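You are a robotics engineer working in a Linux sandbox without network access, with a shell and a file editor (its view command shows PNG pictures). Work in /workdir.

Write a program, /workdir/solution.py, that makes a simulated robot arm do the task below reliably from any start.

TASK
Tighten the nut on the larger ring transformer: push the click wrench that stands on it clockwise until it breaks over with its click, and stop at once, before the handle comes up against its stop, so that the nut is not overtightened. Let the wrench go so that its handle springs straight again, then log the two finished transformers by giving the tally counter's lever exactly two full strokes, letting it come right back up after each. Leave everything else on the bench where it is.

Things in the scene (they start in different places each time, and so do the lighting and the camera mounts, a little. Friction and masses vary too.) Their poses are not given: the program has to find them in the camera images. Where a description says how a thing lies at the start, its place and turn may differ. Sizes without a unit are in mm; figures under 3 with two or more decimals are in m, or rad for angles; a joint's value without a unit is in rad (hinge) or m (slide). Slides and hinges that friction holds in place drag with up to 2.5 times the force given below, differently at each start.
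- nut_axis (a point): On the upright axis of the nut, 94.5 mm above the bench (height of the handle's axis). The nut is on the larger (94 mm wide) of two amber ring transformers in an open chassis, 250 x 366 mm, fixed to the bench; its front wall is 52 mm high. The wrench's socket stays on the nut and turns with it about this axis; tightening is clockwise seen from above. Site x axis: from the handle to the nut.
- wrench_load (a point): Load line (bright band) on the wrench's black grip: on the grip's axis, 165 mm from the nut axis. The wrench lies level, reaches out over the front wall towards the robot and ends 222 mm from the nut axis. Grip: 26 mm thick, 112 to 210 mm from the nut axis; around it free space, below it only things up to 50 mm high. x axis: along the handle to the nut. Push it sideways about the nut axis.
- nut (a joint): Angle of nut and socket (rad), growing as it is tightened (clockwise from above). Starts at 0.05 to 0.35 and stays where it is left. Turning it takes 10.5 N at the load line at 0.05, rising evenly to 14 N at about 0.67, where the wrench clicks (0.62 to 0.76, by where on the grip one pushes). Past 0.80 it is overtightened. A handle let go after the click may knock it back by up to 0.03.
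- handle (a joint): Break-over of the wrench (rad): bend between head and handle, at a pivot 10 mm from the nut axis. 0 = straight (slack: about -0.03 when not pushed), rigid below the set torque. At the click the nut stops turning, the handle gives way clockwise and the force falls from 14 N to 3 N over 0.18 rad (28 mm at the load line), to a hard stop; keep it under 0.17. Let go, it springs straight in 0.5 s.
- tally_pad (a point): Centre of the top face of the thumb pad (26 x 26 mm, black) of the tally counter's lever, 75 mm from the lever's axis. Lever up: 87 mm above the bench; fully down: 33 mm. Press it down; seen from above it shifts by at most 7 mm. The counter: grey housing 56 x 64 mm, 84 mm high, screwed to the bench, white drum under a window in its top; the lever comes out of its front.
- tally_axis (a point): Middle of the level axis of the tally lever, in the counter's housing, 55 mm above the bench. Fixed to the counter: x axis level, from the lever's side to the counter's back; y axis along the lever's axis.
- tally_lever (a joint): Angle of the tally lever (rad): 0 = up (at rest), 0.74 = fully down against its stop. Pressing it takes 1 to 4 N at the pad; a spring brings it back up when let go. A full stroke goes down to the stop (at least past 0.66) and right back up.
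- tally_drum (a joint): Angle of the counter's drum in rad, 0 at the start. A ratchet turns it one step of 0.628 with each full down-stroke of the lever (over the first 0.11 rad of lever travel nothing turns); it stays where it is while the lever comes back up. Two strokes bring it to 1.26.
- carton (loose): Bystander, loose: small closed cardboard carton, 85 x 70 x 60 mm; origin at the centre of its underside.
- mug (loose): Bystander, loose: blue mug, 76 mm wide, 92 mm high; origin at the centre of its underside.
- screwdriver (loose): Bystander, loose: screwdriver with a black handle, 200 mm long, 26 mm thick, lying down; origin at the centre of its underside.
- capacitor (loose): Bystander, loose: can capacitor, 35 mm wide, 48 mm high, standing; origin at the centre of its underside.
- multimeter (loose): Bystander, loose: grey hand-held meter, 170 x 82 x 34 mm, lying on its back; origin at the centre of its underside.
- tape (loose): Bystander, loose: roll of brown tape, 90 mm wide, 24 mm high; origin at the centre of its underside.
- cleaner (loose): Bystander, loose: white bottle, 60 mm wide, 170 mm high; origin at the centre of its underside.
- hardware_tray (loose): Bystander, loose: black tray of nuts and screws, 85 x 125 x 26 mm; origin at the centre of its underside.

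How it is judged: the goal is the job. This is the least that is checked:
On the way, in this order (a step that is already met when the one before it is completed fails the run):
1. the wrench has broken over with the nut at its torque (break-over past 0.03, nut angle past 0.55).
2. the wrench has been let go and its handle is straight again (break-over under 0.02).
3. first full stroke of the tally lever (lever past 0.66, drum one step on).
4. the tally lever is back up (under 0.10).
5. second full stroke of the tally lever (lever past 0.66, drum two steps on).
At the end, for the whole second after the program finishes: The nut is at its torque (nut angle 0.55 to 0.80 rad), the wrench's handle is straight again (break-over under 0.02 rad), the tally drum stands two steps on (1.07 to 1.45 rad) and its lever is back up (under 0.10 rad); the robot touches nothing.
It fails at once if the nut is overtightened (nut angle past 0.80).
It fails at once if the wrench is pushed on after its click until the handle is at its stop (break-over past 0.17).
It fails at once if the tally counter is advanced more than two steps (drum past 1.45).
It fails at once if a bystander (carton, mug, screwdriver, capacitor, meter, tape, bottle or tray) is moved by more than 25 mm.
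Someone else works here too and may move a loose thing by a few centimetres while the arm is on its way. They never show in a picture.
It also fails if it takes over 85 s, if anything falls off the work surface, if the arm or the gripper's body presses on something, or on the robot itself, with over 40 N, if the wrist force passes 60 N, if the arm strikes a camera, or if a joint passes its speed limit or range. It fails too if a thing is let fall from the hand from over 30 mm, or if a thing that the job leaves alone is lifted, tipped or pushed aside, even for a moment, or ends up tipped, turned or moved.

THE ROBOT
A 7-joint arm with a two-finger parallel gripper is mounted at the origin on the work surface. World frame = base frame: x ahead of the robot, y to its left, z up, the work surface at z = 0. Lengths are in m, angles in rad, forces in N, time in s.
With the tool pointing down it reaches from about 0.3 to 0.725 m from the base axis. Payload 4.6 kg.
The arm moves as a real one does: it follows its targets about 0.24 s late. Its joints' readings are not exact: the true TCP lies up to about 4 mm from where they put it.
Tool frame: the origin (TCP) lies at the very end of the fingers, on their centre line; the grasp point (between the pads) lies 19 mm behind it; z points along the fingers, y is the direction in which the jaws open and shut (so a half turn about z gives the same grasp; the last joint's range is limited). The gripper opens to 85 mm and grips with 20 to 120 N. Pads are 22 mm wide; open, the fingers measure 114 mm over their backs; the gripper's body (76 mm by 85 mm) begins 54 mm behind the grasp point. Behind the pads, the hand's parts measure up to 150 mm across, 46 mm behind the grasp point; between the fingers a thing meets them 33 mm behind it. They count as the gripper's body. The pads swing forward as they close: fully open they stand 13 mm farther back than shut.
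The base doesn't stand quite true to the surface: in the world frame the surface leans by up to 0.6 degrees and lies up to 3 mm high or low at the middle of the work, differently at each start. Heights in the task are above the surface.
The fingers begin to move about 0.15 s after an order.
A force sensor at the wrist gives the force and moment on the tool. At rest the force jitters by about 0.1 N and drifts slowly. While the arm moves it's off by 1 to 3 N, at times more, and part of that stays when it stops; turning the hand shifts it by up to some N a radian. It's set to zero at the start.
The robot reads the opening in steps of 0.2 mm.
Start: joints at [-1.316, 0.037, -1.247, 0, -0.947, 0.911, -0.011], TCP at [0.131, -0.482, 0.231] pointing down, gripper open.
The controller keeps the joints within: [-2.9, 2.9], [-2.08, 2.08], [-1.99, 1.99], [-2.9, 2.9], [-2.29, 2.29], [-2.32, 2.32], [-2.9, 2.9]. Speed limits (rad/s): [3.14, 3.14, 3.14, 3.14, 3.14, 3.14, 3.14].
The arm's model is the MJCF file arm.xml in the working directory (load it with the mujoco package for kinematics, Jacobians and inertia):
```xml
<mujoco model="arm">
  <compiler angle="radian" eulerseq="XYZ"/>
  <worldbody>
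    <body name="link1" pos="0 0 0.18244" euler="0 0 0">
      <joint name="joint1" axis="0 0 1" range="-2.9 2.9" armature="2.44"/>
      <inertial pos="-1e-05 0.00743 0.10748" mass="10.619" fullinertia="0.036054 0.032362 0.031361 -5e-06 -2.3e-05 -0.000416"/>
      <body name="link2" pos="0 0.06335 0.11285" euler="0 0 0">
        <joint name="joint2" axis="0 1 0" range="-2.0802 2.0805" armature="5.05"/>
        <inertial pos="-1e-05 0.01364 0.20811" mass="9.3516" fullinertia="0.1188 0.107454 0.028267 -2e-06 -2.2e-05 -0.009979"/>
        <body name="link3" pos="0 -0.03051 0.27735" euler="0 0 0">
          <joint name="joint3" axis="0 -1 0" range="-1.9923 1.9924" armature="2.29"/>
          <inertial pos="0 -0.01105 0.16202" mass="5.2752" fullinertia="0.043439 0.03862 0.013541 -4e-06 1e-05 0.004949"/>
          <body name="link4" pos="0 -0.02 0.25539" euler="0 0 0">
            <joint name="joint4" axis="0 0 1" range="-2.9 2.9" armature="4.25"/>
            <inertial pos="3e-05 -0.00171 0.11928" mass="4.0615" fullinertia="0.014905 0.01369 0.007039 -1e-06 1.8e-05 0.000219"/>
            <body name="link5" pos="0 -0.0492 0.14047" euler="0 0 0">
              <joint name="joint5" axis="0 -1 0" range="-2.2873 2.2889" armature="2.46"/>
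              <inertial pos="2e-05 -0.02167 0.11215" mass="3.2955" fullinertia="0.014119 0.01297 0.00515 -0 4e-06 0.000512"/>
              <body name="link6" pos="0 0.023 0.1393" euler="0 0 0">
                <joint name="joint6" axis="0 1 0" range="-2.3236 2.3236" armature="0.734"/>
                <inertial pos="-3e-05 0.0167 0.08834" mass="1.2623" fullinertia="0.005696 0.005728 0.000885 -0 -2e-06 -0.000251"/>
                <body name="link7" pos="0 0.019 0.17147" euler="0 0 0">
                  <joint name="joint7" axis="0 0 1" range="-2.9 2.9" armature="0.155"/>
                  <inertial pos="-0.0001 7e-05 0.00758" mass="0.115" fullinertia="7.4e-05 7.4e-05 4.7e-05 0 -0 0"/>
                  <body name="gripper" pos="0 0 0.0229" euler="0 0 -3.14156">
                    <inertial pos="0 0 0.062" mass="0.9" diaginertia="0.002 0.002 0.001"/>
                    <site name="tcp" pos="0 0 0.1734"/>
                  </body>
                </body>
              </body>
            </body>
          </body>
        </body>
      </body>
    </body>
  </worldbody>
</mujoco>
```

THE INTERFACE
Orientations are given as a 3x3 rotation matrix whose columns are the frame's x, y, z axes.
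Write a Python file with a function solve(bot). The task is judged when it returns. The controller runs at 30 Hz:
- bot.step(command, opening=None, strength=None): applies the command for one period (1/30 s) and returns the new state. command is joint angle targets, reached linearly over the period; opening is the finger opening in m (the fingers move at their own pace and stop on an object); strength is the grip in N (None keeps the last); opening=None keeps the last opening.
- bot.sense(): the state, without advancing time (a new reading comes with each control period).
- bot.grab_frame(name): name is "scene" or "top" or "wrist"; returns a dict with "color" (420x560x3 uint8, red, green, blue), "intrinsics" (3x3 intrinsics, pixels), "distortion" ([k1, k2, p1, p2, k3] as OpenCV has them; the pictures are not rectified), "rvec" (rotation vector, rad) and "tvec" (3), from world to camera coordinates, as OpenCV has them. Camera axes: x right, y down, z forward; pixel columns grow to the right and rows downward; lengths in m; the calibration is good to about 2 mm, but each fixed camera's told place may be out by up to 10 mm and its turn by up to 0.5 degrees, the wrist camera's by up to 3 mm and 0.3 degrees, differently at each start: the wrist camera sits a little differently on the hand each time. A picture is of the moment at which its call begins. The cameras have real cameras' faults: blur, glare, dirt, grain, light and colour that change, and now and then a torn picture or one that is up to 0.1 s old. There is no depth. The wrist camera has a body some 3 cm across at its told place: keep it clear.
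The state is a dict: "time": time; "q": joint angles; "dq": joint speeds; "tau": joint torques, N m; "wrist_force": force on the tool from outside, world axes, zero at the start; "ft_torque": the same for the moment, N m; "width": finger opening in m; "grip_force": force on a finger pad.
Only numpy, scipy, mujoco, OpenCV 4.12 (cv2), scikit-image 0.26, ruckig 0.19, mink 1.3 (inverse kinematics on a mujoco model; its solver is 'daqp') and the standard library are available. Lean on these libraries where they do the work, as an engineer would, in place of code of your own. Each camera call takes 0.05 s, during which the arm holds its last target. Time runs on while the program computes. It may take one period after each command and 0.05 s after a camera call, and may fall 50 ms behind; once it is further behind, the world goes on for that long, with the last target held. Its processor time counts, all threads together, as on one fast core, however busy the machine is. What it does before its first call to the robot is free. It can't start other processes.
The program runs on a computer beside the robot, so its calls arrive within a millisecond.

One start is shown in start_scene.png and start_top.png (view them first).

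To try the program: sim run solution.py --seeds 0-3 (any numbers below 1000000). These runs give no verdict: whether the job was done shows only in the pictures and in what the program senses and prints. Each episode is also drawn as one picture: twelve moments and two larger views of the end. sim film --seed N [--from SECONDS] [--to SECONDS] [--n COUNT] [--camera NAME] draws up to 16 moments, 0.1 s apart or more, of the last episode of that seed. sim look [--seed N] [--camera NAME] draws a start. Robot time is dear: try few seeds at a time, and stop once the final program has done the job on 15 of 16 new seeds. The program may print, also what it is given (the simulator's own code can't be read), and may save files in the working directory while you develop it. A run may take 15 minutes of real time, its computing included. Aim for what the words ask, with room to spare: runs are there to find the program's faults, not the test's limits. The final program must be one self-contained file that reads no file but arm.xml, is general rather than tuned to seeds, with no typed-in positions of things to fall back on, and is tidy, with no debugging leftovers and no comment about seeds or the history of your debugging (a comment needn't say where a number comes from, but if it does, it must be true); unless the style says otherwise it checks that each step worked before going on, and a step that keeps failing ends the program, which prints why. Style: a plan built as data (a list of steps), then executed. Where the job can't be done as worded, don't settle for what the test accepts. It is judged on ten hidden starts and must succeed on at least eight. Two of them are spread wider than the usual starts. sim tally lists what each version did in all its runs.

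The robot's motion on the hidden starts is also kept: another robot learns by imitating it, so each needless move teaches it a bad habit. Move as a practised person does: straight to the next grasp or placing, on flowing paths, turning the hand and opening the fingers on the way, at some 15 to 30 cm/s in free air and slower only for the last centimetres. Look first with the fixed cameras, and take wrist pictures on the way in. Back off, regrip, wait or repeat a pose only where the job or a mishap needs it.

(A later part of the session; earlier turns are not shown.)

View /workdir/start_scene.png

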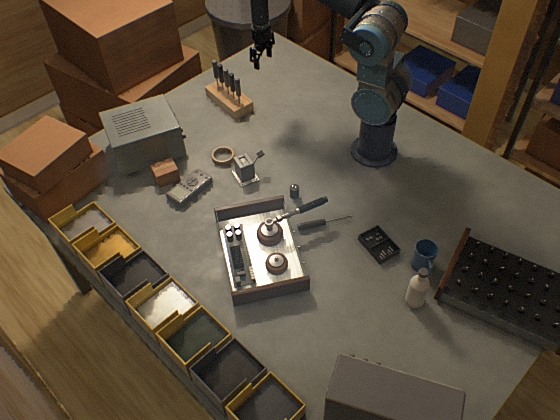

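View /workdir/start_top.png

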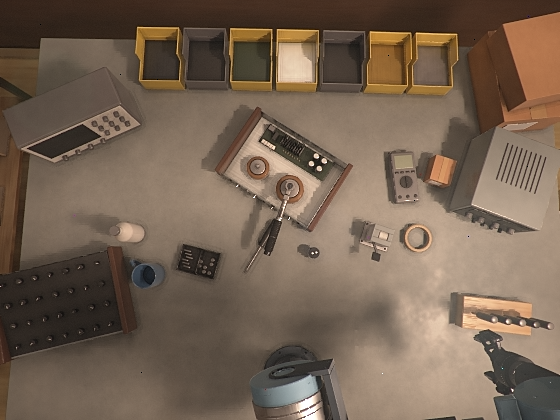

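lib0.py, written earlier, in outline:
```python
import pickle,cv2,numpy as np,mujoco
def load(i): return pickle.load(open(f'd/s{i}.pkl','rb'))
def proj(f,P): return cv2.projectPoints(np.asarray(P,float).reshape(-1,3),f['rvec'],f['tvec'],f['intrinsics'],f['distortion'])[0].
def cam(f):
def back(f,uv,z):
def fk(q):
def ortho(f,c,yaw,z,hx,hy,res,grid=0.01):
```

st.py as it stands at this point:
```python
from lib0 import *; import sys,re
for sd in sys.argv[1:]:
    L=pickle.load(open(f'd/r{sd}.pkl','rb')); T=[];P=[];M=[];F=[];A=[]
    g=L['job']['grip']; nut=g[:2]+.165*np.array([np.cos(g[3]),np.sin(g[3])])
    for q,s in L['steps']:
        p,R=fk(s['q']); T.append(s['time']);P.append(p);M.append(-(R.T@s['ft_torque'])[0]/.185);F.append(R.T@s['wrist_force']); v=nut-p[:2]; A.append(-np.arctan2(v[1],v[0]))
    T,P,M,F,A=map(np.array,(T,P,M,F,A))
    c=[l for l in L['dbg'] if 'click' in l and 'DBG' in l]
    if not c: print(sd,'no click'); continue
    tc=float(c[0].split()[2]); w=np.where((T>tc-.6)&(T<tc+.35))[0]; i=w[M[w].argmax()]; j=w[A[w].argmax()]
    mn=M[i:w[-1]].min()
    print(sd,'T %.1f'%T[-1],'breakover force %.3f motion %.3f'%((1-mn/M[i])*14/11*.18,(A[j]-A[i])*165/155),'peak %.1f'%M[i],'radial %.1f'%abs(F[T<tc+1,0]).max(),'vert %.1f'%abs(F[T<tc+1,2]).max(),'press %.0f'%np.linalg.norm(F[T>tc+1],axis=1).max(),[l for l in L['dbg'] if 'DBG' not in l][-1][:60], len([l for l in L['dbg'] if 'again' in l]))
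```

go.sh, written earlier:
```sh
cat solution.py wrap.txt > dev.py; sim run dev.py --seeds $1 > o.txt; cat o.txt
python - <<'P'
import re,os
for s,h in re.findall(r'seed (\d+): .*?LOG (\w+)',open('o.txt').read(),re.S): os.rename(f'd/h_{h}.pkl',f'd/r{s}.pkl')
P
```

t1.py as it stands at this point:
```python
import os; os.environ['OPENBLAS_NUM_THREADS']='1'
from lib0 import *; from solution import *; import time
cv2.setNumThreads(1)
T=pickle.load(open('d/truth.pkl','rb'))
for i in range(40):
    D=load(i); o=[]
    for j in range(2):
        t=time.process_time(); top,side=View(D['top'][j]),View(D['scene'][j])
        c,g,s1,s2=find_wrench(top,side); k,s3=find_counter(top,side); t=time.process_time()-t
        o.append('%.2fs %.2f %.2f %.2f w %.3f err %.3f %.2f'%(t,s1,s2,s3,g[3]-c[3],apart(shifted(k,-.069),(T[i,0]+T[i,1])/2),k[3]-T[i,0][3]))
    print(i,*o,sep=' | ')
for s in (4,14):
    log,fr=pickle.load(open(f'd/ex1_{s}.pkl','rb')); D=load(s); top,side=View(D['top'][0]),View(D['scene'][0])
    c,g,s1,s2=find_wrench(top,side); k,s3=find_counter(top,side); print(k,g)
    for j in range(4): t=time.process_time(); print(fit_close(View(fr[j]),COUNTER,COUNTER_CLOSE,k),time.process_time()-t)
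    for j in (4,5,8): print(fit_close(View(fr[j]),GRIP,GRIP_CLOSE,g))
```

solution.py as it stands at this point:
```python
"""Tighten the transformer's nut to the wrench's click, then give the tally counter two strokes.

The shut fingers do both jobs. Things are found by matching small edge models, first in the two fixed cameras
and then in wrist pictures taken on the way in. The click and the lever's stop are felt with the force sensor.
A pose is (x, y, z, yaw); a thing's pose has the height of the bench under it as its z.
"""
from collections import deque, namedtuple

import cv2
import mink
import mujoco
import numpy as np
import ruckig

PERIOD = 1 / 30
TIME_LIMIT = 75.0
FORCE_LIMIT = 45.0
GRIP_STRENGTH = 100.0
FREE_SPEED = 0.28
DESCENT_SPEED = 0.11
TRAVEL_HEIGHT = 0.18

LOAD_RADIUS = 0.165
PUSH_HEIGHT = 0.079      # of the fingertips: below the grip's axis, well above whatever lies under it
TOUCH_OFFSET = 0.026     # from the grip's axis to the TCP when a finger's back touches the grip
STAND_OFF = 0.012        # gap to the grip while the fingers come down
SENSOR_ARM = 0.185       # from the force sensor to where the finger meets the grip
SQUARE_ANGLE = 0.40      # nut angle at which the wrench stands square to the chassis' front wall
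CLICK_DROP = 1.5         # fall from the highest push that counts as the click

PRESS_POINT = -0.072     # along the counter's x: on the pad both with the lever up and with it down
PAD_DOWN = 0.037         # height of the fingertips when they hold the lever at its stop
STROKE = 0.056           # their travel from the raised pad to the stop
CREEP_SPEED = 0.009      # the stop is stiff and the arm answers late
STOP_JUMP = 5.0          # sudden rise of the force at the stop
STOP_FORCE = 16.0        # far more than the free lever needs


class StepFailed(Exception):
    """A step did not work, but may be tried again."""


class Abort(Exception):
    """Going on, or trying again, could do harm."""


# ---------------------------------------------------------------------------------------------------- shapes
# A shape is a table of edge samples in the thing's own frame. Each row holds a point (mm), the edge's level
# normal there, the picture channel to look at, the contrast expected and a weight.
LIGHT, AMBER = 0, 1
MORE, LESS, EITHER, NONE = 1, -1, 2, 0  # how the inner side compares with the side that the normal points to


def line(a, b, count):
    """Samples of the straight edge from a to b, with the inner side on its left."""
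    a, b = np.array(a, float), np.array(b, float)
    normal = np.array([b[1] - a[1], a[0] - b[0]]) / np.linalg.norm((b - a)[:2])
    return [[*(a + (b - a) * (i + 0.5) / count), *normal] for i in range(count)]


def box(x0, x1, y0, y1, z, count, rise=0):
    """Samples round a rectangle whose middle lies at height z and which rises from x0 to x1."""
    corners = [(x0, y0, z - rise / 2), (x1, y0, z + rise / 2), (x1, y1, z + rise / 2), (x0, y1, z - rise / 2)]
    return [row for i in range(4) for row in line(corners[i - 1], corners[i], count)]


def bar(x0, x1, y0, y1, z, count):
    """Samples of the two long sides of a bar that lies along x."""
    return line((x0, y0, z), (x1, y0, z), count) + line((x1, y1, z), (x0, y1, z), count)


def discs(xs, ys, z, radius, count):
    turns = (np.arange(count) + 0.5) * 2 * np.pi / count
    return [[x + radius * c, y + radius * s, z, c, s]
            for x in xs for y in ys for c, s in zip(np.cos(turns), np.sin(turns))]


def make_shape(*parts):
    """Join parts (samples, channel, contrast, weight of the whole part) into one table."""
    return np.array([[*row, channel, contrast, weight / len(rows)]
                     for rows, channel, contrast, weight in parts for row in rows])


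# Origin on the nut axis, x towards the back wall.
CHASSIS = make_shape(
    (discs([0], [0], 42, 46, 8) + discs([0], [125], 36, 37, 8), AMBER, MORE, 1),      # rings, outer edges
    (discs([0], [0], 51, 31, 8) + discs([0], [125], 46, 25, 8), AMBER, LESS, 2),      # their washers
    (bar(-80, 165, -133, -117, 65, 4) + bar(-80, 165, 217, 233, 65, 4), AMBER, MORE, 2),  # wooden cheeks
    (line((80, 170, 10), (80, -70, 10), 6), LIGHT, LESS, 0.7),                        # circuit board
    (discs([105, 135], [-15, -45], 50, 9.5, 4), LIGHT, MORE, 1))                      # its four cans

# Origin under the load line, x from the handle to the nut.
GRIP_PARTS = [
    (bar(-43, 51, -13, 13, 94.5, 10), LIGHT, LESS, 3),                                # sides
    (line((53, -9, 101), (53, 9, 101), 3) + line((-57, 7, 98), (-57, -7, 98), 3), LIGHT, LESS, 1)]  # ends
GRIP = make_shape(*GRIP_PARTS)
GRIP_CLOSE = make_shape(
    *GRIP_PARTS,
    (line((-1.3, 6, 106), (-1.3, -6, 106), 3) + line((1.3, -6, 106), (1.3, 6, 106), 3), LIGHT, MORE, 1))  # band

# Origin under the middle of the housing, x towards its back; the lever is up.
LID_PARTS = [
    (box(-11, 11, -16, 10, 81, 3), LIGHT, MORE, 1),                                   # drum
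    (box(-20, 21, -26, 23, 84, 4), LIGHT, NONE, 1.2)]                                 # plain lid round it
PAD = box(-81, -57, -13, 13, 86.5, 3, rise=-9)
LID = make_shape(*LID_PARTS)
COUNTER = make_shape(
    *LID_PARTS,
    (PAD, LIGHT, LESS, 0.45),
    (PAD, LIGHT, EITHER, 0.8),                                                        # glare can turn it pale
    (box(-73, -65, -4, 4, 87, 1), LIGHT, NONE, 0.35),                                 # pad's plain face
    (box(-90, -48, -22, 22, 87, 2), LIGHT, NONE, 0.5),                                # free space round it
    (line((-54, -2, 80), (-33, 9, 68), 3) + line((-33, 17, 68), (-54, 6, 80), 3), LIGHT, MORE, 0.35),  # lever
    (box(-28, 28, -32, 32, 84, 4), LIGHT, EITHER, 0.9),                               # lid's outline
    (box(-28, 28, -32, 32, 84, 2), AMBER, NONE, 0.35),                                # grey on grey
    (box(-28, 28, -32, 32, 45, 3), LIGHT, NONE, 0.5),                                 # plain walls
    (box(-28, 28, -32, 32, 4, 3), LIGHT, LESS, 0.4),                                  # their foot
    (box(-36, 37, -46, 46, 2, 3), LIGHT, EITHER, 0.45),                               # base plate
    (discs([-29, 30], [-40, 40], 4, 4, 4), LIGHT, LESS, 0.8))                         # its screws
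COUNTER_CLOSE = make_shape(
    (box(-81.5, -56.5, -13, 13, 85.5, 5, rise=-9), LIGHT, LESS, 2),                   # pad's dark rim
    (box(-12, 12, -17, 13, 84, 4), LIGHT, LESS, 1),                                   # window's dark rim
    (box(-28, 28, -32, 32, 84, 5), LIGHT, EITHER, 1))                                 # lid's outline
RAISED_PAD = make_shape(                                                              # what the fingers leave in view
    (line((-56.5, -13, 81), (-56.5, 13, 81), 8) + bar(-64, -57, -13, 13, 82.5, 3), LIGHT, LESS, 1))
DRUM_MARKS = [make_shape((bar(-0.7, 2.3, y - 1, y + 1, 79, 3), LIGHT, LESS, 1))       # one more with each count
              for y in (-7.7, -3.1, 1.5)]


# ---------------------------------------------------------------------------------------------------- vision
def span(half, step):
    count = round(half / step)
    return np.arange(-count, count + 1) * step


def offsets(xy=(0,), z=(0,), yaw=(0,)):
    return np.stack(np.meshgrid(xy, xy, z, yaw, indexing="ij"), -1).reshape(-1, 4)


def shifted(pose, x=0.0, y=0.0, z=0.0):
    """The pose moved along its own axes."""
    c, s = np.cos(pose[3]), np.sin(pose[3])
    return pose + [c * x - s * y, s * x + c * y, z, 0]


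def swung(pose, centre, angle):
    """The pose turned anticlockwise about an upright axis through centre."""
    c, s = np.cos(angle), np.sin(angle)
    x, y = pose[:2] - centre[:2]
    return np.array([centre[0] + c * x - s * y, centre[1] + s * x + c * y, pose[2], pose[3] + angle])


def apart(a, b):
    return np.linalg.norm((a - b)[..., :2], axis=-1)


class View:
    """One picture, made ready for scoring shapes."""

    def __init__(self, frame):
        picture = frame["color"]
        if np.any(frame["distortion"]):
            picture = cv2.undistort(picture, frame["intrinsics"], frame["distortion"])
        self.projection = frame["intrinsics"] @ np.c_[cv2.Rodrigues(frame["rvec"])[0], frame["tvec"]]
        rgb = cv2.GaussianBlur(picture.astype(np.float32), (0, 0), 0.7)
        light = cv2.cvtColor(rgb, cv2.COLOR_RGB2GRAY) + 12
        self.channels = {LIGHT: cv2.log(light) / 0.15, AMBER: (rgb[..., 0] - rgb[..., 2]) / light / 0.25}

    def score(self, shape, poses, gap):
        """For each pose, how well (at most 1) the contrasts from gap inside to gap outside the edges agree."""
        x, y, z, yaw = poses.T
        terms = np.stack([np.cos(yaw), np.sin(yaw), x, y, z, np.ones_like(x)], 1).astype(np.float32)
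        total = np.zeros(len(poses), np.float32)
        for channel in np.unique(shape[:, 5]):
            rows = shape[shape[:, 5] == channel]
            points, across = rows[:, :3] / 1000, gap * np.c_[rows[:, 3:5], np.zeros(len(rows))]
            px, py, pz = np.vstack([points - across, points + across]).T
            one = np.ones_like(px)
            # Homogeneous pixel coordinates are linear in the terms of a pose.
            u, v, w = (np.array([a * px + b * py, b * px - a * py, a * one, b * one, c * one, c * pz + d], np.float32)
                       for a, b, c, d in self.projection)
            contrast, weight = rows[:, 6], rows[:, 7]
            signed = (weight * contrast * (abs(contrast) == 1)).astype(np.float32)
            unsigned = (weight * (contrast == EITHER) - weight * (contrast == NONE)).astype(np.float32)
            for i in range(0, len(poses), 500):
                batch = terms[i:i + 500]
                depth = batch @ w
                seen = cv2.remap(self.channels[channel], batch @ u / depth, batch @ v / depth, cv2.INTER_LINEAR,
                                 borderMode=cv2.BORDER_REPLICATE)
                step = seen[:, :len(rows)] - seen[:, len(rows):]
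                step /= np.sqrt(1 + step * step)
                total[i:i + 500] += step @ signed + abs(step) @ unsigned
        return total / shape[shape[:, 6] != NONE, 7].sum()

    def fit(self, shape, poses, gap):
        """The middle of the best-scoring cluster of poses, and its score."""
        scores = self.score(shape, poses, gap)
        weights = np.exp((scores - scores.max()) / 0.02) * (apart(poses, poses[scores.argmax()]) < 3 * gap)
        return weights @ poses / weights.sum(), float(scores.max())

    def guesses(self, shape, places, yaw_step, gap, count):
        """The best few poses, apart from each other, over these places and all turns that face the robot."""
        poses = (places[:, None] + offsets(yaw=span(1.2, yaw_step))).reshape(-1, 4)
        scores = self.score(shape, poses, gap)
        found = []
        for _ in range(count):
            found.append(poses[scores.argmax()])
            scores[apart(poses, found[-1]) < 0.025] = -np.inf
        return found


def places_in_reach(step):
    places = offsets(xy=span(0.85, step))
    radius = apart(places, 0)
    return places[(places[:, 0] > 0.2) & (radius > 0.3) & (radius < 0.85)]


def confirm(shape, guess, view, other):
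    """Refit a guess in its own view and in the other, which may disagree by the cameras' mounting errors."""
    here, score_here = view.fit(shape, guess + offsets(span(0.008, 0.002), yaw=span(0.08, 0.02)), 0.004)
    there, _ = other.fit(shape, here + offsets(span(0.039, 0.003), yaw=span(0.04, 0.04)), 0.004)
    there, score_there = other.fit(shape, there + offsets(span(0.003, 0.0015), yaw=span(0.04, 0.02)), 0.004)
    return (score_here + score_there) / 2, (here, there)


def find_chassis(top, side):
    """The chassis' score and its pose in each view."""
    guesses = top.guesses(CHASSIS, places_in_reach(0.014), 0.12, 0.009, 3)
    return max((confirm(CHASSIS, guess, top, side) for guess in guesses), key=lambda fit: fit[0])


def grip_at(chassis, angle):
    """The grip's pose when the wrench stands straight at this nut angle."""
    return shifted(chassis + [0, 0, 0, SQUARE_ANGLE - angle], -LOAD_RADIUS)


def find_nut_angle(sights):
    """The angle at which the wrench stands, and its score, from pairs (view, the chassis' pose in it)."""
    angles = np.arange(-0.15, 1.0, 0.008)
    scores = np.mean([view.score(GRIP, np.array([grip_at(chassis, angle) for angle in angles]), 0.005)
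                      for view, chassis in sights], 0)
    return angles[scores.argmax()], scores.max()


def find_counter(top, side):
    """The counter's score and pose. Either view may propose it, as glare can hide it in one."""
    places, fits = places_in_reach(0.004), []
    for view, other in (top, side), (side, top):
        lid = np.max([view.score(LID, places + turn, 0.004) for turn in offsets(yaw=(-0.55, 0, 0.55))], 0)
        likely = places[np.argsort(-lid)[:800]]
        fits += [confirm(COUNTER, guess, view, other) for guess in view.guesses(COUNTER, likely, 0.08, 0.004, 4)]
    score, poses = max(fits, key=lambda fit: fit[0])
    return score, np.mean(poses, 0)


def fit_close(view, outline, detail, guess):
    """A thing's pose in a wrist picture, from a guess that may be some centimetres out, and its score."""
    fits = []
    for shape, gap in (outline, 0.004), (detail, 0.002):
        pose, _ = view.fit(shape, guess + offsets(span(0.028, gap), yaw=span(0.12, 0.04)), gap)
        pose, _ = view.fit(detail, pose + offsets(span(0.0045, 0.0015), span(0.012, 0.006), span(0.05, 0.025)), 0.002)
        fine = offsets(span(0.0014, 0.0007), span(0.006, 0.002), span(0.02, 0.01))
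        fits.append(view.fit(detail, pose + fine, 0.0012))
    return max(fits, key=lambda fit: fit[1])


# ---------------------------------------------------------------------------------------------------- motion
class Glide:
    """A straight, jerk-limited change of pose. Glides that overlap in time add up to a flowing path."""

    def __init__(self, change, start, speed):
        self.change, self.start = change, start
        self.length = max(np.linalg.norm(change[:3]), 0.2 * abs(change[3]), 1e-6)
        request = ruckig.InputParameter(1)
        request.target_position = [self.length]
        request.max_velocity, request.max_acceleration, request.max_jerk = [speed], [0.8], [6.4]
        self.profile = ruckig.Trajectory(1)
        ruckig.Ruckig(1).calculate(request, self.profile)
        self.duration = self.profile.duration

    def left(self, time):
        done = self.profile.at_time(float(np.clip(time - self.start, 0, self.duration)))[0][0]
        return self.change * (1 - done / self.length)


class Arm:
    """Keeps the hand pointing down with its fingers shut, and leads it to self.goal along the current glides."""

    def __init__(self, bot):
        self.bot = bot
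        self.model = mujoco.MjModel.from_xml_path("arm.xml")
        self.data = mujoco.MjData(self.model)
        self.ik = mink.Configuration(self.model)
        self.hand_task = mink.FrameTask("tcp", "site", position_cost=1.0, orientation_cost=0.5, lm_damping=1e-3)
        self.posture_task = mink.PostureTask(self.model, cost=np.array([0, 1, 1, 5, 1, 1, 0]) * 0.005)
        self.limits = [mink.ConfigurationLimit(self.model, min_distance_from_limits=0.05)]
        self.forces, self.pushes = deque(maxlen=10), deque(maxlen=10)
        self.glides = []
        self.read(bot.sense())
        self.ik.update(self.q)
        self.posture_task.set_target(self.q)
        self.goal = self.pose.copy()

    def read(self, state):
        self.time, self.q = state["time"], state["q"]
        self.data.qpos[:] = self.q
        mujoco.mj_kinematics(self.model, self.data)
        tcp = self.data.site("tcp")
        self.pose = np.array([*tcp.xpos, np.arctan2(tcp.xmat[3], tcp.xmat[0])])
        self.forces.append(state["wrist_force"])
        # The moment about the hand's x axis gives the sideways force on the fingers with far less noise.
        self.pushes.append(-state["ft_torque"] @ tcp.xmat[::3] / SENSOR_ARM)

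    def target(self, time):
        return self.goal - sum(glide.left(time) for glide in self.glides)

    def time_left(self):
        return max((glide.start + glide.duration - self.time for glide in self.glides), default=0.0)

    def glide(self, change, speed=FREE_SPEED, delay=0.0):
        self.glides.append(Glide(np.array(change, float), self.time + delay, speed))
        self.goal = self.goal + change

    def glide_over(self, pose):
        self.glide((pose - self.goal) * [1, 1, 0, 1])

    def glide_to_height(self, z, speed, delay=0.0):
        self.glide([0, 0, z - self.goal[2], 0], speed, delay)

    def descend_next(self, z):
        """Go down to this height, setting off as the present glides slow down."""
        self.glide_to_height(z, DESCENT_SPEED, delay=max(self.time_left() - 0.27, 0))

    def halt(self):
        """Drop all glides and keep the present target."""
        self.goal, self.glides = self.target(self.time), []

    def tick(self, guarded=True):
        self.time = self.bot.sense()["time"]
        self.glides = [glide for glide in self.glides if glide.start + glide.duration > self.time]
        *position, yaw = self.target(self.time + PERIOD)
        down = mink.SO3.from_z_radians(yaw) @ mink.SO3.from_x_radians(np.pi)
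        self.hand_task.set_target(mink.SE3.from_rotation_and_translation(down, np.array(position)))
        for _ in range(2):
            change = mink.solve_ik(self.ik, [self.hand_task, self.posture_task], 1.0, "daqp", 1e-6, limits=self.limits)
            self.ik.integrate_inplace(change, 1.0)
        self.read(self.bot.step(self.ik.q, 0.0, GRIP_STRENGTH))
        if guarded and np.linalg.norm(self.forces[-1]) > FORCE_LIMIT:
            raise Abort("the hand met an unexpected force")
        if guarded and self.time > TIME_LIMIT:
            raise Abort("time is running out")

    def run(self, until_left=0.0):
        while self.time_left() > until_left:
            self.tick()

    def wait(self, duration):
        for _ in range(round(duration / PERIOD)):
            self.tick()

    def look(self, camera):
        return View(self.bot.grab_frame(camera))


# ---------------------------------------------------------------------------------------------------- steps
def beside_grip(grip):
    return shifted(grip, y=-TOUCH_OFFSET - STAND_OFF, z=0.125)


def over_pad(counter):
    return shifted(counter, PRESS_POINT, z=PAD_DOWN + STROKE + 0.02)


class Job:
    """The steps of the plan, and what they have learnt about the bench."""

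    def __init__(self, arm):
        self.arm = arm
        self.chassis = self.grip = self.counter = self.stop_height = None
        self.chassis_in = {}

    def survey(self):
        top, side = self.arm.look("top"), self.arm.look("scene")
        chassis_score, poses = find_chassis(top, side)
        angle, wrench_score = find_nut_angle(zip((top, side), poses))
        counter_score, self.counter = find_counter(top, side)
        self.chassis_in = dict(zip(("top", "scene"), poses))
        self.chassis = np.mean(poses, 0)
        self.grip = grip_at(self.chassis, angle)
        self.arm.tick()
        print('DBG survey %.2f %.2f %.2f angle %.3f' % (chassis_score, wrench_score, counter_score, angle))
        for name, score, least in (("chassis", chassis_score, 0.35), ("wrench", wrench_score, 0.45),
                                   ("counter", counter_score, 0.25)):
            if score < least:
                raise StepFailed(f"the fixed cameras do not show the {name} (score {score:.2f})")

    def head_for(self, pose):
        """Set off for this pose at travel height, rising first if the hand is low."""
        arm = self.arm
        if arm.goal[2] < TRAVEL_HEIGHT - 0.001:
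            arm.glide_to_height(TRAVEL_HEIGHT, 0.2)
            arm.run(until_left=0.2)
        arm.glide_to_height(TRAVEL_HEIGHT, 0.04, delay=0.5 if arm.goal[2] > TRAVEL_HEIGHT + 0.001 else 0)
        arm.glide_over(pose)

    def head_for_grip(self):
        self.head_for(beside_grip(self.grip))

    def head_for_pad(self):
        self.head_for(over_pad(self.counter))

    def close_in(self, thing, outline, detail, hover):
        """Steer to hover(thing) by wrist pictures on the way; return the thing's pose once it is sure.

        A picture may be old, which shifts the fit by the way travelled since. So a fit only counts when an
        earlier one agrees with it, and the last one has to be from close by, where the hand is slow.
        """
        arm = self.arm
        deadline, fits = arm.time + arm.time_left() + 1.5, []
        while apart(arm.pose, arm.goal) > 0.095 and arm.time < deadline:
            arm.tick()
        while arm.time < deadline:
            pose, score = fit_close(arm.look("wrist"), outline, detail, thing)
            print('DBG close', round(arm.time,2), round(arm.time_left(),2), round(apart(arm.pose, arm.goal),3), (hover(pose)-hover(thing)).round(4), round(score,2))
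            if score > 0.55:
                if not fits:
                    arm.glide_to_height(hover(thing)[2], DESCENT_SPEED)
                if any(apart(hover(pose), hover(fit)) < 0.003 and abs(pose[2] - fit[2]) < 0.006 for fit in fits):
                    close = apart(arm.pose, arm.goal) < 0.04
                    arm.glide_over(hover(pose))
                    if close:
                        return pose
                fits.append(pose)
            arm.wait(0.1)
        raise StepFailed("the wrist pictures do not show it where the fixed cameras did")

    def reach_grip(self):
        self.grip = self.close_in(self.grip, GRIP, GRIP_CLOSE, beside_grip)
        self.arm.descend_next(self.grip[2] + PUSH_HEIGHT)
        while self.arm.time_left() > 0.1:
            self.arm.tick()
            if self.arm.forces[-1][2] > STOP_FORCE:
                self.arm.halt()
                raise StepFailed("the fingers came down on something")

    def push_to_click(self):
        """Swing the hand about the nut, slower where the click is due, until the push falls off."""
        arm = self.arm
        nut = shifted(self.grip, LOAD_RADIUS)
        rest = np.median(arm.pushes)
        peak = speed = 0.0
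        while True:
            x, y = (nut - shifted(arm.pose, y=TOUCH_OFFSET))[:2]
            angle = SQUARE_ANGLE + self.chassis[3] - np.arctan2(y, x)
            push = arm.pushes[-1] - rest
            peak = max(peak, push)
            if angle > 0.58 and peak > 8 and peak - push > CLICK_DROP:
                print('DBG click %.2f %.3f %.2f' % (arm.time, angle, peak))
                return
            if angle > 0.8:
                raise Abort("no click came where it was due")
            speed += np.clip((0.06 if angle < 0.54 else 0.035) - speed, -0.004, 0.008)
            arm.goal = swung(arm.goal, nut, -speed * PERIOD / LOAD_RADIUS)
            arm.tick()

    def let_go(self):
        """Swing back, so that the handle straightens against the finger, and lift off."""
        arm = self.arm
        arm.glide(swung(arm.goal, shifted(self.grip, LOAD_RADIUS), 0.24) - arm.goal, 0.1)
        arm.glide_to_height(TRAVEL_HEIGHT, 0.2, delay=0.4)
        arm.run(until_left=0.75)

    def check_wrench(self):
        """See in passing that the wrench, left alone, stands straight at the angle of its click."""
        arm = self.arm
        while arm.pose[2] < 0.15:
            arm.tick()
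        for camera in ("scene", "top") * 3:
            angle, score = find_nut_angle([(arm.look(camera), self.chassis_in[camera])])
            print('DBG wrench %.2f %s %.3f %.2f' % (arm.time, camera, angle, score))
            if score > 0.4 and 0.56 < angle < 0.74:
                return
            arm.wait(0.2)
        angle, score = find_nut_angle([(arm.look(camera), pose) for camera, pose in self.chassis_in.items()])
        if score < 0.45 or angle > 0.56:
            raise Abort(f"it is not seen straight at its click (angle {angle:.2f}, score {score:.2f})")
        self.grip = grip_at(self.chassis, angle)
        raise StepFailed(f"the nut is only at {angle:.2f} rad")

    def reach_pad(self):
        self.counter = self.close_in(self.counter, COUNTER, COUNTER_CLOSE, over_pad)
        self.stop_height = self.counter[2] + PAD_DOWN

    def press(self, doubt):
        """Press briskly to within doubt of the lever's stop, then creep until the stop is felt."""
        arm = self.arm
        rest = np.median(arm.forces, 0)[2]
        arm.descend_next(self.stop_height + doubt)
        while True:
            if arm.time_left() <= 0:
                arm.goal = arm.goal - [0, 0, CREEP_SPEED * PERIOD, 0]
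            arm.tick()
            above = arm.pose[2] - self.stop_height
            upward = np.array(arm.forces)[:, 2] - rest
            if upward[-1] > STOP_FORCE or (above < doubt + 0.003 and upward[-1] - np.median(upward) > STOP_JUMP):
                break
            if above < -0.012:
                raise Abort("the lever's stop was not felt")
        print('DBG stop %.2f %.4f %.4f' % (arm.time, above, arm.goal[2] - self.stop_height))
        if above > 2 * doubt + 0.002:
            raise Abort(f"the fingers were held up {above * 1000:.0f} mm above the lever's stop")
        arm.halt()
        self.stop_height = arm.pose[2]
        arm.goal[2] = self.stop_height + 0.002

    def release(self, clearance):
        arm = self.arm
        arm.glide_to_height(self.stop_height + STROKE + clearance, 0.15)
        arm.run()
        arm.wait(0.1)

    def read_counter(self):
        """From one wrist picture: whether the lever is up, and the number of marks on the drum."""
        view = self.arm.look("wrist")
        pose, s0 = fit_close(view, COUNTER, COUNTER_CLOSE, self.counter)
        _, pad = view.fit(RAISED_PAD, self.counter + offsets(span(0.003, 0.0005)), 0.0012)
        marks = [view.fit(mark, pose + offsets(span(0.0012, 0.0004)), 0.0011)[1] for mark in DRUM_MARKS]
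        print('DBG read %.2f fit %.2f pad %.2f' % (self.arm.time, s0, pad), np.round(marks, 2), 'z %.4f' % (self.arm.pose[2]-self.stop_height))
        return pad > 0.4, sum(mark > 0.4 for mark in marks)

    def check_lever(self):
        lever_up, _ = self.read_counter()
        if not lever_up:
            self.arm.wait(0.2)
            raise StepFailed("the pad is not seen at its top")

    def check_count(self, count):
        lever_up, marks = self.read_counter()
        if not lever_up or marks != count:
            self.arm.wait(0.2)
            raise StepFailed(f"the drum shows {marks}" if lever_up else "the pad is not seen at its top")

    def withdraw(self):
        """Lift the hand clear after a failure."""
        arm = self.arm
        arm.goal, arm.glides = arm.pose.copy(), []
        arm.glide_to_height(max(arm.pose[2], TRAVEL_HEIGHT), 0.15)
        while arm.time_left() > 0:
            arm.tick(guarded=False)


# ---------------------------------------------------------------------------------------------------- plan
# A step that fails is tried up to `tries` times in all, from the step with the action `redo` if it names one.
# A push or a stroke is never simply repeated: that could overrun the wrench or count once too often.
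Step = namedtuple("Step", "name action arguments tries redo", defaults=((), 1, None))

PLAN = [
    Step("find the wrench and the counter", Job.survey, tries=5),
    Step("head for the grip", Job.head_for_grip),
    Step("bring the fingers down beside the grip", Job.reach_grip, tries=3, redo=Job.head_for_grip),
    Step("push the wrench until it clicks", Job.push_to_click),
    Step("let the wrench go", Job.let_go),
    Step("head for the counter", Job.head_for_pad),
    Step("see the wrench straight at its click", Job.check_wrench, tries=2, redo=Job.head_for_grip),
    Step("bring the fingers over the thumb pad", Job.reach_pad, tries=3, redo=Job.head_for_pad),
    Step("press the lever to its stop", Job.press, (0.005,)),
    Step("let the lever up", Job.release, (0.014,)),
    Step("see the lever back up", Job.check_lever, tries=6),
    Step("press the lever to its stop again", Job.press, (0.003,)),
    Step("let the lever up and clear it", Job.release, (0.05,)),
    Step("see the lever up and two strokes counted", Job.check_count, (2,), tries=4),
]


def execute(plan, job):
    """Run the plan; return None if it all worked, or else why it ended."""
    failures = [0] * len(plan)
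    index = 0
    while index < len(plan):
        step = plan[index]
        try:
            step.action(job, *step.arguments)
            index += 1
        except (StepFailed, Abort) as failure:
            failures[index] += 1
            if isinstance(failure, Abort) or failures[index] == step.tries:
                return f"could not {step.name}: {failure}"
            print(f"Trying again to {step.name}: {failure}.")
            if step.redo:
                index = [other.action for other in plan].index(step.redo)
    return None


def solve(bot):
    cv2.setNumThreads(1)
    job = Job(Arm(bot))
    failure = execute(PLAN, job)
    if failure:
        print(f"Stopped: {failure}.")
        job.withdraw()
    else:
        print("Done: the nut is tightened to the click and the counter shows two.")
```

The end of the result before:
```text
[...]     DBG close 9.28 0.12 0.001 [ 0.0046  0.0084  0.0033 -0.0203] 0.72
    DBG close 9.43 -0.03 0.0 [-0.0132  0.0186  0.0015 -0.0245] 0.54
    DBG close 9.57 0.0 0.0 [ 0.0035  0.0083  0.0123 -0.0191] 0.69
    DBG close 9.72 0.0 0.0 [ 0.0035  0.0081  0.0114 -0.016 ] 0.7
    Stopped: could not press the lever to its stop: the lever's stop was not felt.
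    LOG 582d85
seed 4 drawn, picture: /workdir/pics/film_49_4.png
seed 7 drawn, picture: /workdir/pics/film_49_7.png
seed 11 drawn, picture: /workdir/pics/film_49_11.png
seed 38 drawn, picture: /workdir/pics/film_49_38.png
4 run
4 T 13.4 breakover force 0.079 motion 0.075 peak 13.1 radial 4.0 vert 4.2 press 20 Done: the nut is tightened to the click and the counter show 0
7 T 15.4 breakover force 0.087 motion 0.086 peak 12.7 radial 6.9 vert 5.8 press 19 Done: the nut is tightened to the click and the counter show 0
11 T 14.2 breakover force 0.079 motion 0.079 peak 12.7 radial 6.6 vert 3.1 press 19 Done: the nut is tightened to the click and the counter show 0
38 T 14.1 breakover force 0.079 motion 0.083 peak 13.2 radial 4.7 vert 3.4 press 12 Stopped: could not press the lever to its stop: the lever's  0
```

```bash
cd /workdir; cat > sh.py <<'E'
from lib0 import *; from solution import *; import sys
L=pickle.load(open(f'd/r{sys.argv[1]}.pkl','rb')); t0=float(sys.argv[2])
ims=[f['color'][...,::-1] for n,st,f in L['frames'] if n=='wrist' and st['time']>t0][:9]
ims+=[ims[0]*0]*(-len(ims)%3)
cv2.imwrite('pics/z.png',np.vstack([np.hstack(ims[i*3:i*3+3]) for i in range(len(ims)//3)]))
E
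python sh.py 38 8
```

View /workdir/pics/z.png

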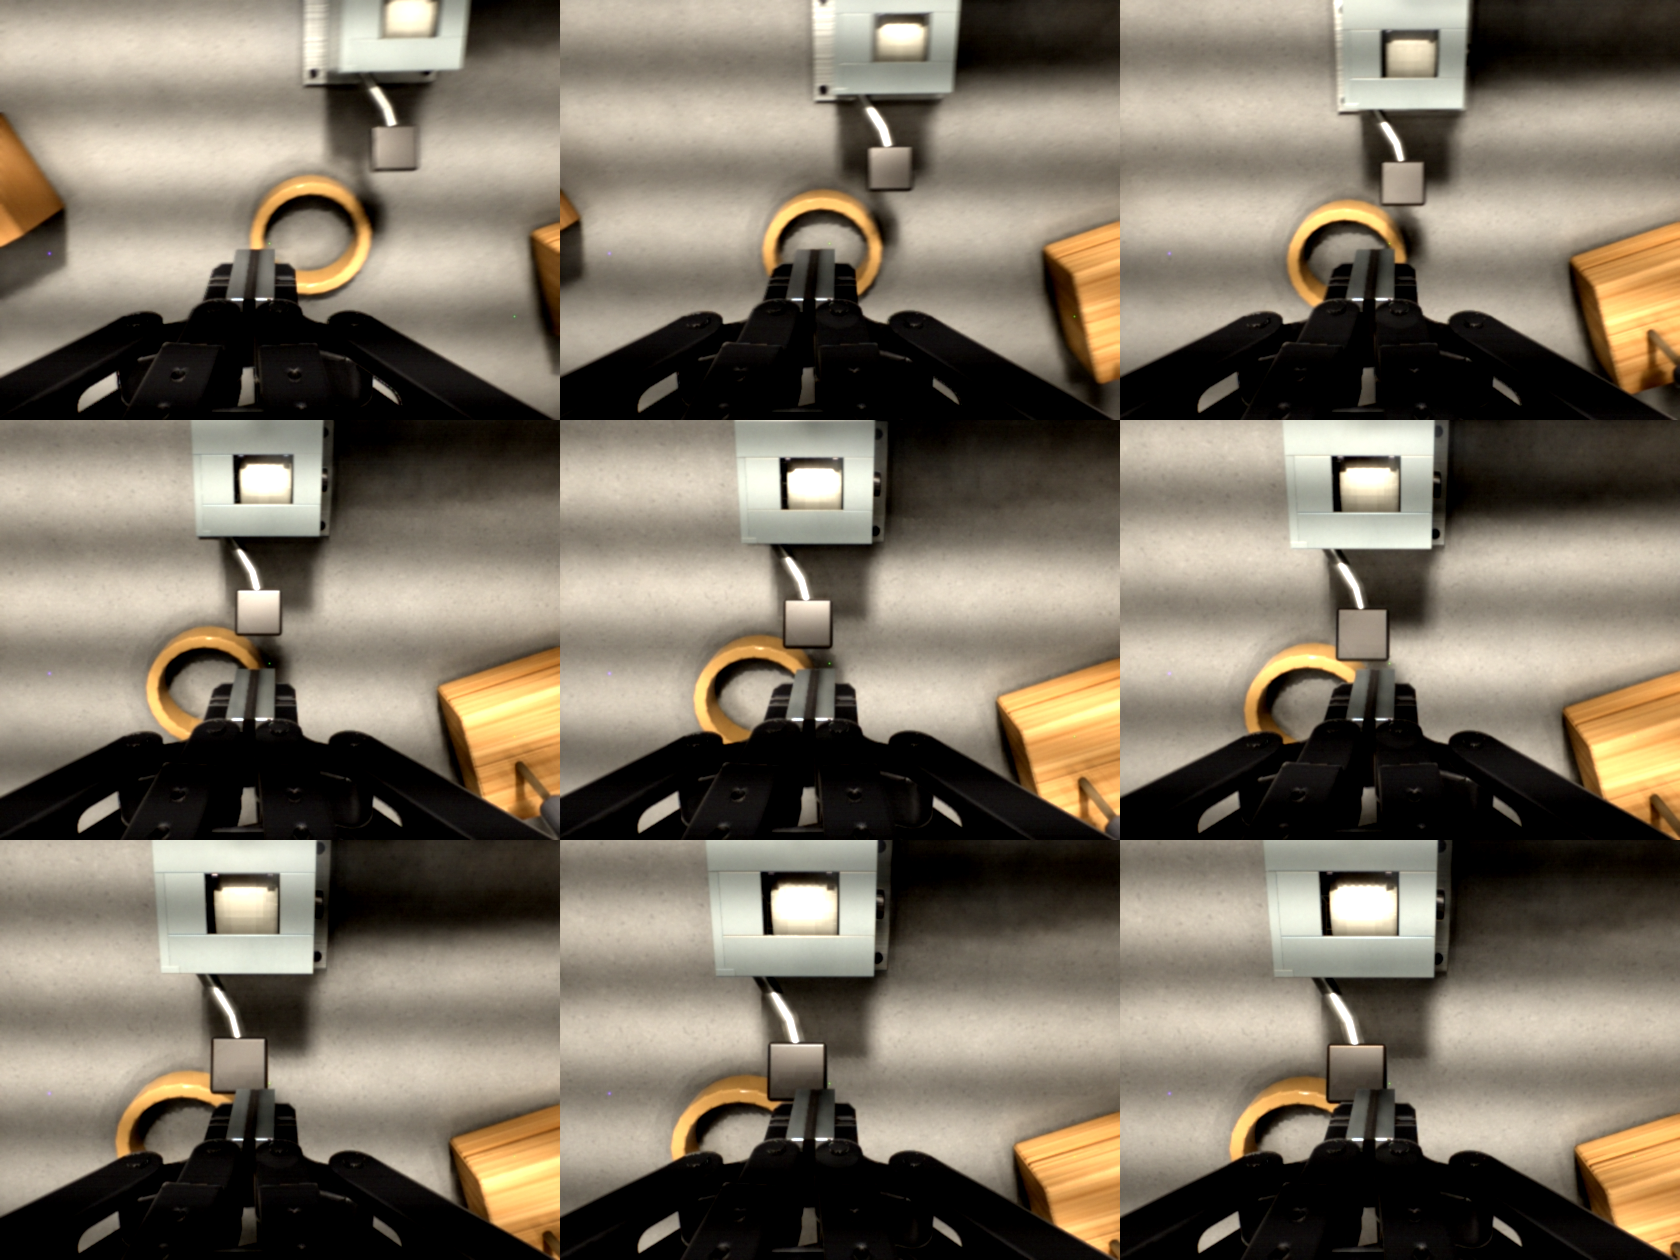

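```bash
cd /workdir; python - <<'E'
s=open('solution.py').read()
s=s.replace('''def make_shape(''','''def along(rows):
    """The same samples, compared along their edge instead of across it."""
    return [[x, y, z, -ny, nx] for x, y, z, nx, ny in rows]


def make_shape(''')
a=s.index("COUNTER_CLOSE = "); b=s.index("RAISED_PAD")
s=s[:a]+'''PAD_RIM = box(-81.5, -56.5, -13, 13, 85.5, 5, rise=-9)
WINDOW = box(-12, 12, -17, 13, 84, 5)
LID_OUTLINE = box(-28, 28, -32, 32, 84, 6)
COUNTER_CLOSE = make_shape(
    (PAD_RIM, LIGHT, LESS, 0.5), (PAD_RIM, LIGHT, EITHER, 1), (along(PAD_RIM), LIGHT, NONE, 0.7),
    (WINDOW, LIGHT, LESS, 1), (WINDOW, LIGHT, EITHER, 0.5), (along(WINDOW), LIGHT, NONE, 0.7),
    (LID_OUTLINE, LIGHT, EITHER, 1.5), (along(LID_OUTLINE), LIGHT, NONE, 0.7),
    (box(-20, 20, -25, 22, 84, 4), LIGHT, NONE, 1),                                   # plain lid
    (box(-75, -63, -6, 6, 85.5, 2), LIGHT, NONE, 0.3))                                # pad's plain face
'''+s[b:]
open('solution.py','w').write(s)
E
cat > t3.py <<'E'
import os; os.environ['OPENBLAS_NUM_THREADS']='1'
from lib0 import *; from solution import *; import sys,glob,time
cv2.setNumThreads(1)
rng=np.random.default_rng(0); A=[]; acc=[]; tt=[]
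for fn in sorted(glob.glob('d/r[0-9]*.pkl')):
    L=pickle.load(open(fn,'rb')); F=L['frames']; sv=[f for n,st,f in F[:2]]
    _,k=find_counter(View(sv[0]),View(sv[1]))
    tc=float([l for l in L['dbg'] if 'DBG click' in l or 'DBG push' in l][-1].split()[2])
    o=[]
    for n,st,f in F:
        if n!='wrist' or st['time']<tc: continue
        t=time.process_time(); v=View(f); p,s=fit_close(v,COUNTER,COUNTER_CLOSE,k); tt.append(time.process_time()-t); d=(shifted(p,-.07)-shifted(k,-.07))*[1000,1000,1000,100]
        o.append('(%4.1f %4.1f %4.1f %2.0f|%.2f)'%(*d,s))
        if s>.45: acc.append([ortho(f,p,p[3],p[2]+.084,(-.09,.04),(-.045,.045),.00015)])
        for _ in range(4):
            q=np.r_[back(f,(rng.uniform(100,460),rng.uniform(40,230)),.085)[:2],0,rng.uniform(-.5,.5)]
            if apart(q,k)>.06: A.append(fit_close(v,COUNTER,COUNTER_CLOSE,q)[1])
    print(fn[3:-4],*o)
print('false',np.percentile(A,[50,90,99,100]),'time',np.mean(tt))
cv2.imwrite('pics/z.png',np.mean(acc,0)[0].astype(np.uint8))
E
python t3.py
```

View /workdir/pics/z.png

```text
11 ( 5.8  4.5 -7.5 -2|0.55) ( 5.6  4.0 -7.4 -0|0.58) ( 6.1  4.7 -3.6 -2|0.64) ( 6.4  4.9 -1.4 -1|0.57) ( 6.3  4.7 -5.3 -0|0.59)
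14 (-4.1 -10.0  2.5 -4|0.58) (-4.1 -11.3  1.9 -4|0.57)
3 (-1.6  4.6 -4.2 -0|0.64) (-2.5  3.0 -6.0  0|0.72) (-2.1  3.1 -1.9  1|0.54) (-2.3  3.2 -5.2  0|0.63)
38 ( 4.3  8.5  5.2 -2|0.48) ( 3.2  6.4  4.6  0|0.49) ( 4.1  8.1  4.1 -2|0.50) ( 4.1  8.6  3.1 -2|0.53) ( 3.6  8.8  2.1 -1|0.60) ( 4.1  8.5  3.4 -1|0.57) ( 4.1  8.6  3.6 -1|0.55) ( 4.0  8.2  3.3 -1|0.52) ( 4.0  8.2  3.3 -1|0.52)
4 (15.2  3.6 -0.9 -0|0.57) (14.7  3.3 -1.8  0|0.59) (14.5  3.6 -1.6  1|0.64) (14.5  4.3  2.4  1|0.51) (14.4  4.1 -1.0  1|0.49)
7 ( 7.8 -3.3 -2.8 -1|0.70) ( 7.0 -4.3 -5.0 -1|0.61) ( 6.8 -4.9 -5.3  0|0.61) ( 7.2 -4.9  1.8  1|0.55) ( 7.1 -4.5 -5.6  0|0.59)
false [0.1378 0.1967 0.232  0.2384] time 0.024149140666666603
```

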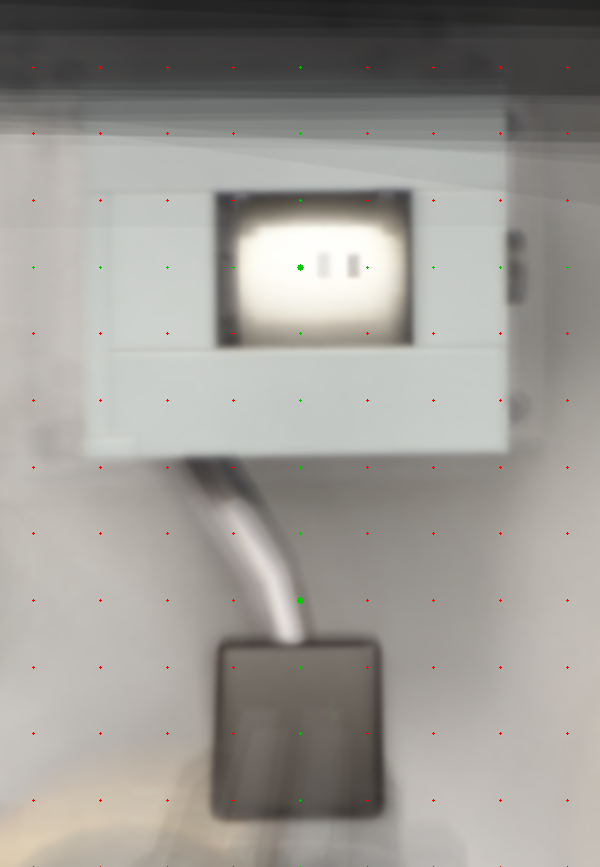

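```bash
cd /workdir; python - <<'E'
s=open('solution.py').read()
a=s.index("PAD_RIM = "); b=s.index("DRUM_MARKS")
s=s[:a]+'''COUNTER_CLOSE = make_shape(
    *edge(box(-81.5, -56.5, -13, 13, 85.5, 5, rise=-9), dark=0.5, either=1),          # pad's rim
    *edge(box(-12, 12, -17, 13, 84, 5), dark=1, either=0.5),                          # window
    *edge(box(-28, 28, -32, 32, 84, 6), dark=0, either=1.5),                          # lid's outline
    (box(-20, 20, -25, 22, 84, 4), LIGHT, NONE, 1),                                   # plain lid
    (box(-75, -63, -6, 6, 85.5, 2), LIGHT, NONE, 0.3))                                # pad's plain face
RAISED_PAD = make_shape(                                                              # what the fingers leave in view
    *edge(line((-56.5, -13, 81), (-56.5, 13, 81), 8) + bar(-64, -57, -13, 13, 82.5, 3), dark=0, either=1.5))
'''+s[b:]
a=s.index("def along"); b=s.index("def make_shape")
s=s[:a]+'''def edge(rows, dark, either):
    """Parts for a clean edge: contrast across it, weighted as dark inside or either way, and none along it."""
    along = [[x, y, z, -ny, nx] for x, y, z, nx, ny in rows]
    return (rows, LIGHT, LESS, dark), (rows, LIGHT, EITHER, either), (along, LIGHT, NONE, 0.7)


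'''+s[b:]
s=s.replace("for rows, channel, contrast, weight in parts for row in rows])","for rows, channel, contrast, weight in parts if weight for row in rows])")
s=s.replace("def close_in(self, thing, outline, detail, hover):","def close_in(self, thing, outline, detail, least_score, hover):").replace("if score > 0.55:","if score > least_score:")
s=s.replace("GRIP_CLOSE, beside_grip)","GRIP_CLOSE, 0.55, beside_grip)").replace("COUNTER_CLOSE, over_pad)","COUNTER_CLOSE, 0.3, over_pad)")
s=s.replace('''        """Drop all glides and keep the present target."""
        self.goal, self.glides = self.target(self.time), []
''','''        """Drop all glides, and stop pressing down."""
        self.goal, self.glides = self.target(self.time), []
        self.goal[2] = self.pose[2] + 0.002
''').replace('''        arm.goal[2] = self.stop_height + 0.002
''','')
s=s.replace('''            arm.run(until_left=0.2)
        arm.glide_to_height(TRAVEL_HEIGHT, 0.04, delay=0.5 if arm.goal[2] > TRAVEL_HEIGHT + 0.001 else 0)
''','''            arm.run(until_left=0.2)
        elif arm.goal[2] > TRAVEL_HEIGHT + 0.001:
            arm.glide_to_height(TRAVEL_HEIGHT, 0.04, delay=0.5)
''')
s=s.replace("if above < -0.012:","if above < -0.015:").replace("if above > 2 * doubt + 0.002:","if above > 2.5 * doubt:").replace("Job.press, (0.003,)","Job.press, (0.002,)")
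a=s.index("    def read_counter"); b=s.index("    def withdraw")
s=s[:a]+'''    def check_counter(self, count=None):
        """See that the lever is up and, if a count is given, that the drum shows that many marks."""
        arm = self.arm
        view = arm.look("wrist")
        _, pad_score = view.fit(RAISED_PAD, self.counter + offsets(span(0.003, 0.0005)), 0.0012)
        fault = None if pad_score > 0.25 else "the pad is not seen at its top"
        print('DBG pad %.2f' % pad_score)
        if count is not None:
            pose, _ = fit_close(view, COUNTER, COUNTER_CLOSE, self.counter)
            marks = sum(view.fit(mark, pose + offsets(span(0.0012, 0.0004)), 0.0011)[1] > 0.4 for mark in DRUM_MARKS)
            if marks != count:
                fault = f"the drum shows {marks}"
        if fault:
            arm.glide_to_height(arm.goal[2] + 0.012, DESCENT_SPEED)  # for a different view
            arm.wait(0.5)
            raise StepFailed(fault)

'''+s[b:]
s=s.replace("Job.check_lever, tries=6","Job.check_counter, tries=5").replace("Job.check_count, (2,)","Job.check_counter, (2,)")
open('solution.py','w').write(s)
E
bash go.sh 38,19,23,39 ; python st.py 38 19 23 39
```

```text
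seed 38: ran (16.21 s, 0.26 s of it while the program computed)
  peaks (forces smoothed over 0.04 s; joint_speed as a share of its limit): {'wrist_N': 18.04, 'joint_speed': 0.24}
  printed:
    DBG survey 0.66 0.95 0.45 angle 0.330
    DBG close 2.89 0.31 0.086 [-0.0249  0.0087  0.0073  0.0388] 0.89
    DBG close 3.04 0.61 0.049 [-0.0003  0.0035  0.0049  0.0227] 0.99
    DBG close 3.19 0.46 0.021 [-0.      0.0042  0.0047  0.0168] 0.99
    DBG click 5.71 0.709 13.19
    DBG wrench 6.88 scene 0.642 0.96
    DBG close 8.53 0.31 0.086 [ 0.0044  0.0085  0.0052 -0.0243] 0.48
    DBG close 8.68 0.72 0.049 [0.0032 0.0064 0.0046 0.0041] 0.49
    DBG close 8.82 0.57 0.014 [ 0.0041  0.0081  0.0039 -0.0185] 0.5
    DBG stop 11.44 -0.0051 -0.0079
    DBG pad 0.76
    DBG stop 13.72 0.0001 -0.0028
    DBG pad 0.70
    Done: the nut is tightened to the click and the counter shows two.
    LOG 582d85
seed 19: ran (16.94 s, 0.29 s of it while the program computed)
  peaks (forces smoothed over 0.04 s; joint_speed as a share of its limit): {'wrist_N': 16.47, 'joint_speed': 0.27}
  printed:
    DBG survey 0.72 0.95 0.38 angle 0.146
    DBG close 3.16 0.33 0.091 [ 0.0014 -0.0036  0.0057 -0.0033] 0.89
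    DBG close 3.31 0.61 0.053 [ 0.0014 -0.0027  0.0052  0.0068] 0.99
    DBG close 3.46 0.46 0.022 [ 0.0014 -0.0026  0.006   0.0019] 0.99
    DBG click 6.47 0.715 12.91
    DBG wrench 7.64 scene 0.650 0.99
    DBG close 9.53 0.33 0.092 [-0.0001 -0.0069 -0.0046 -0.0069] 0.62
    DBG close 9.68 0.72 0.054 [ 0.0001 -0.0066 -0.0038 -0.0053] 0.67
    DBG close 9.82 0.57 0.031 [-0.0002 -0.0067 -0.0045 -0.0023] 0.61
    DBG stop 12.21 -0.0027 -0.0049
    DBG pad 0.82
    DBG stop 14.46 0.0001 -0.0025
    DBG pad 0.84
    Done: the nut is tightened to the click and the counter shows two.
    LOG 1914aa
seed 23: ran (16.02 s, 0.27 s of it while the program computed)
  peaks (forces smoothed over 0.04 s; joint_speed as a share of its limit): {'wrist_N': 18.99, 'joint_speed': 0.35}
  printed:
    DBG survey 0.73 0.98 0.40 angle 0.258
    DBG close 3.0 0.31 0.087 [-0.001  -0.0072  0.0123  0.0078] 0.85
    DBG close 3.15 0.61 0.05 [-0.0015 -0.0026  0.0068  0.0244] 0.98
    DBG close 3.3 0.46 0.022 [-0.0012 -0.0028  0.0077  0.0256] 0.96
    DBG click 6.05 0.714 13.62
    DBG wrench 7.22 scene 0.642 0.88
    DBG close 8.37 0.34 0.094 [ 0.0035  0.0019  0.0064 -0.0294] 0.41
    DBG close 8.52 0.72 0.055 [ 0.0033  0.001   0.005  -0.0272] 0.38
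    DBG close 8.67 0.57 0.025 [ 0.0034  0.0006  0.0053 -0.0181] 0.49
    DBG stop 11.25 -0.0051 -0.0076
    DBG pad 0.81
    DBG stop 13.53 -0.0000 -0.0028
    DBG pad 0.78
    Done: the nut is tightened to the click and the counter shows two.
    LOG 89bca5
seed 39: ran (15.7 s, 0.28 s of it while the program computed)
  peaks (forces smoothed over 0.04 s; joint_speed as a share of its limit): {'wrist_N': 19.47, 'joint_speed': 0.3}
  printed:
    DBG survey 0.68 0.82 0.45 angle 0.242
    DBG close 2.95 0.34 0.094 [-0.0009 -0.0017  0.0065  0.0196] 0.89
    DBG close 3.1 0.61 0.055 [-0.0005 -0.0006  0.005   0.0288] 0.98
    DBG close 3.25 0.46 0.025 [-0.0008 -0.      0.0035  0.0262] 0.99
    DBG click 6.03 0.708 12.85
    DBG wrench 7.23 scene 0.650 0.98
    DBG close 8.32 0.33 0.092 [ 0.0005  0.0036 -0.0036 -0.0258] 0.58
    DBG close 8.47 0.72 0.054 [ 0.0004  0.0024 -0.0047 -0.0188] 0.6
    DBG close 8.62 0.57 0.022 [ 0.0008  0.0024 -0.0038 -0.0143] 0.65
    DBG stop 10.93 -0.0021 -0.0046
    DBG pad 0.83
    DBG stop 13.22 -0.0001 -0.0028
    DBG pad 0.83
    Done: the nut is tightened to the click and the counter shows two.
    LOG 633173
seed 19 drawn, picture: /workdir/pics/film_53_19.png
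seed 23 drawn, picture: /workdir/pics/film_53_23.png
seed 38 drawn, picture: /workdir/pics/film_53_38.png
seed 39 drawn, picture: /workdir/pics/film_53_39.png
4 run
38 T 14.9 breakover force 0.079 motion 0.083 peak 13.2 radial 4.7 vert 3.4 press 19 Done: the nut is tightened to the click and the counter show 0
19 T 15.6 breakover force 0.086 motion 0.090 peak 12.9 radial 6.0 vert 5.6 press 17 Done: the nut is tightened to the click and the counter show 0
23 T 14.7 breakover force 0.080 motion 0.083 peak 13.6 radial 4.4 vert 3.3 press 19 Done: the nut is tightened to the click and the counter show 0
39 T 14.3 breakover force 0.082 motion 0.099 peak 12.8 radial 5.6 vert 5.3 press 20 Done: the nut is tightened to the click and the counter show 0
```

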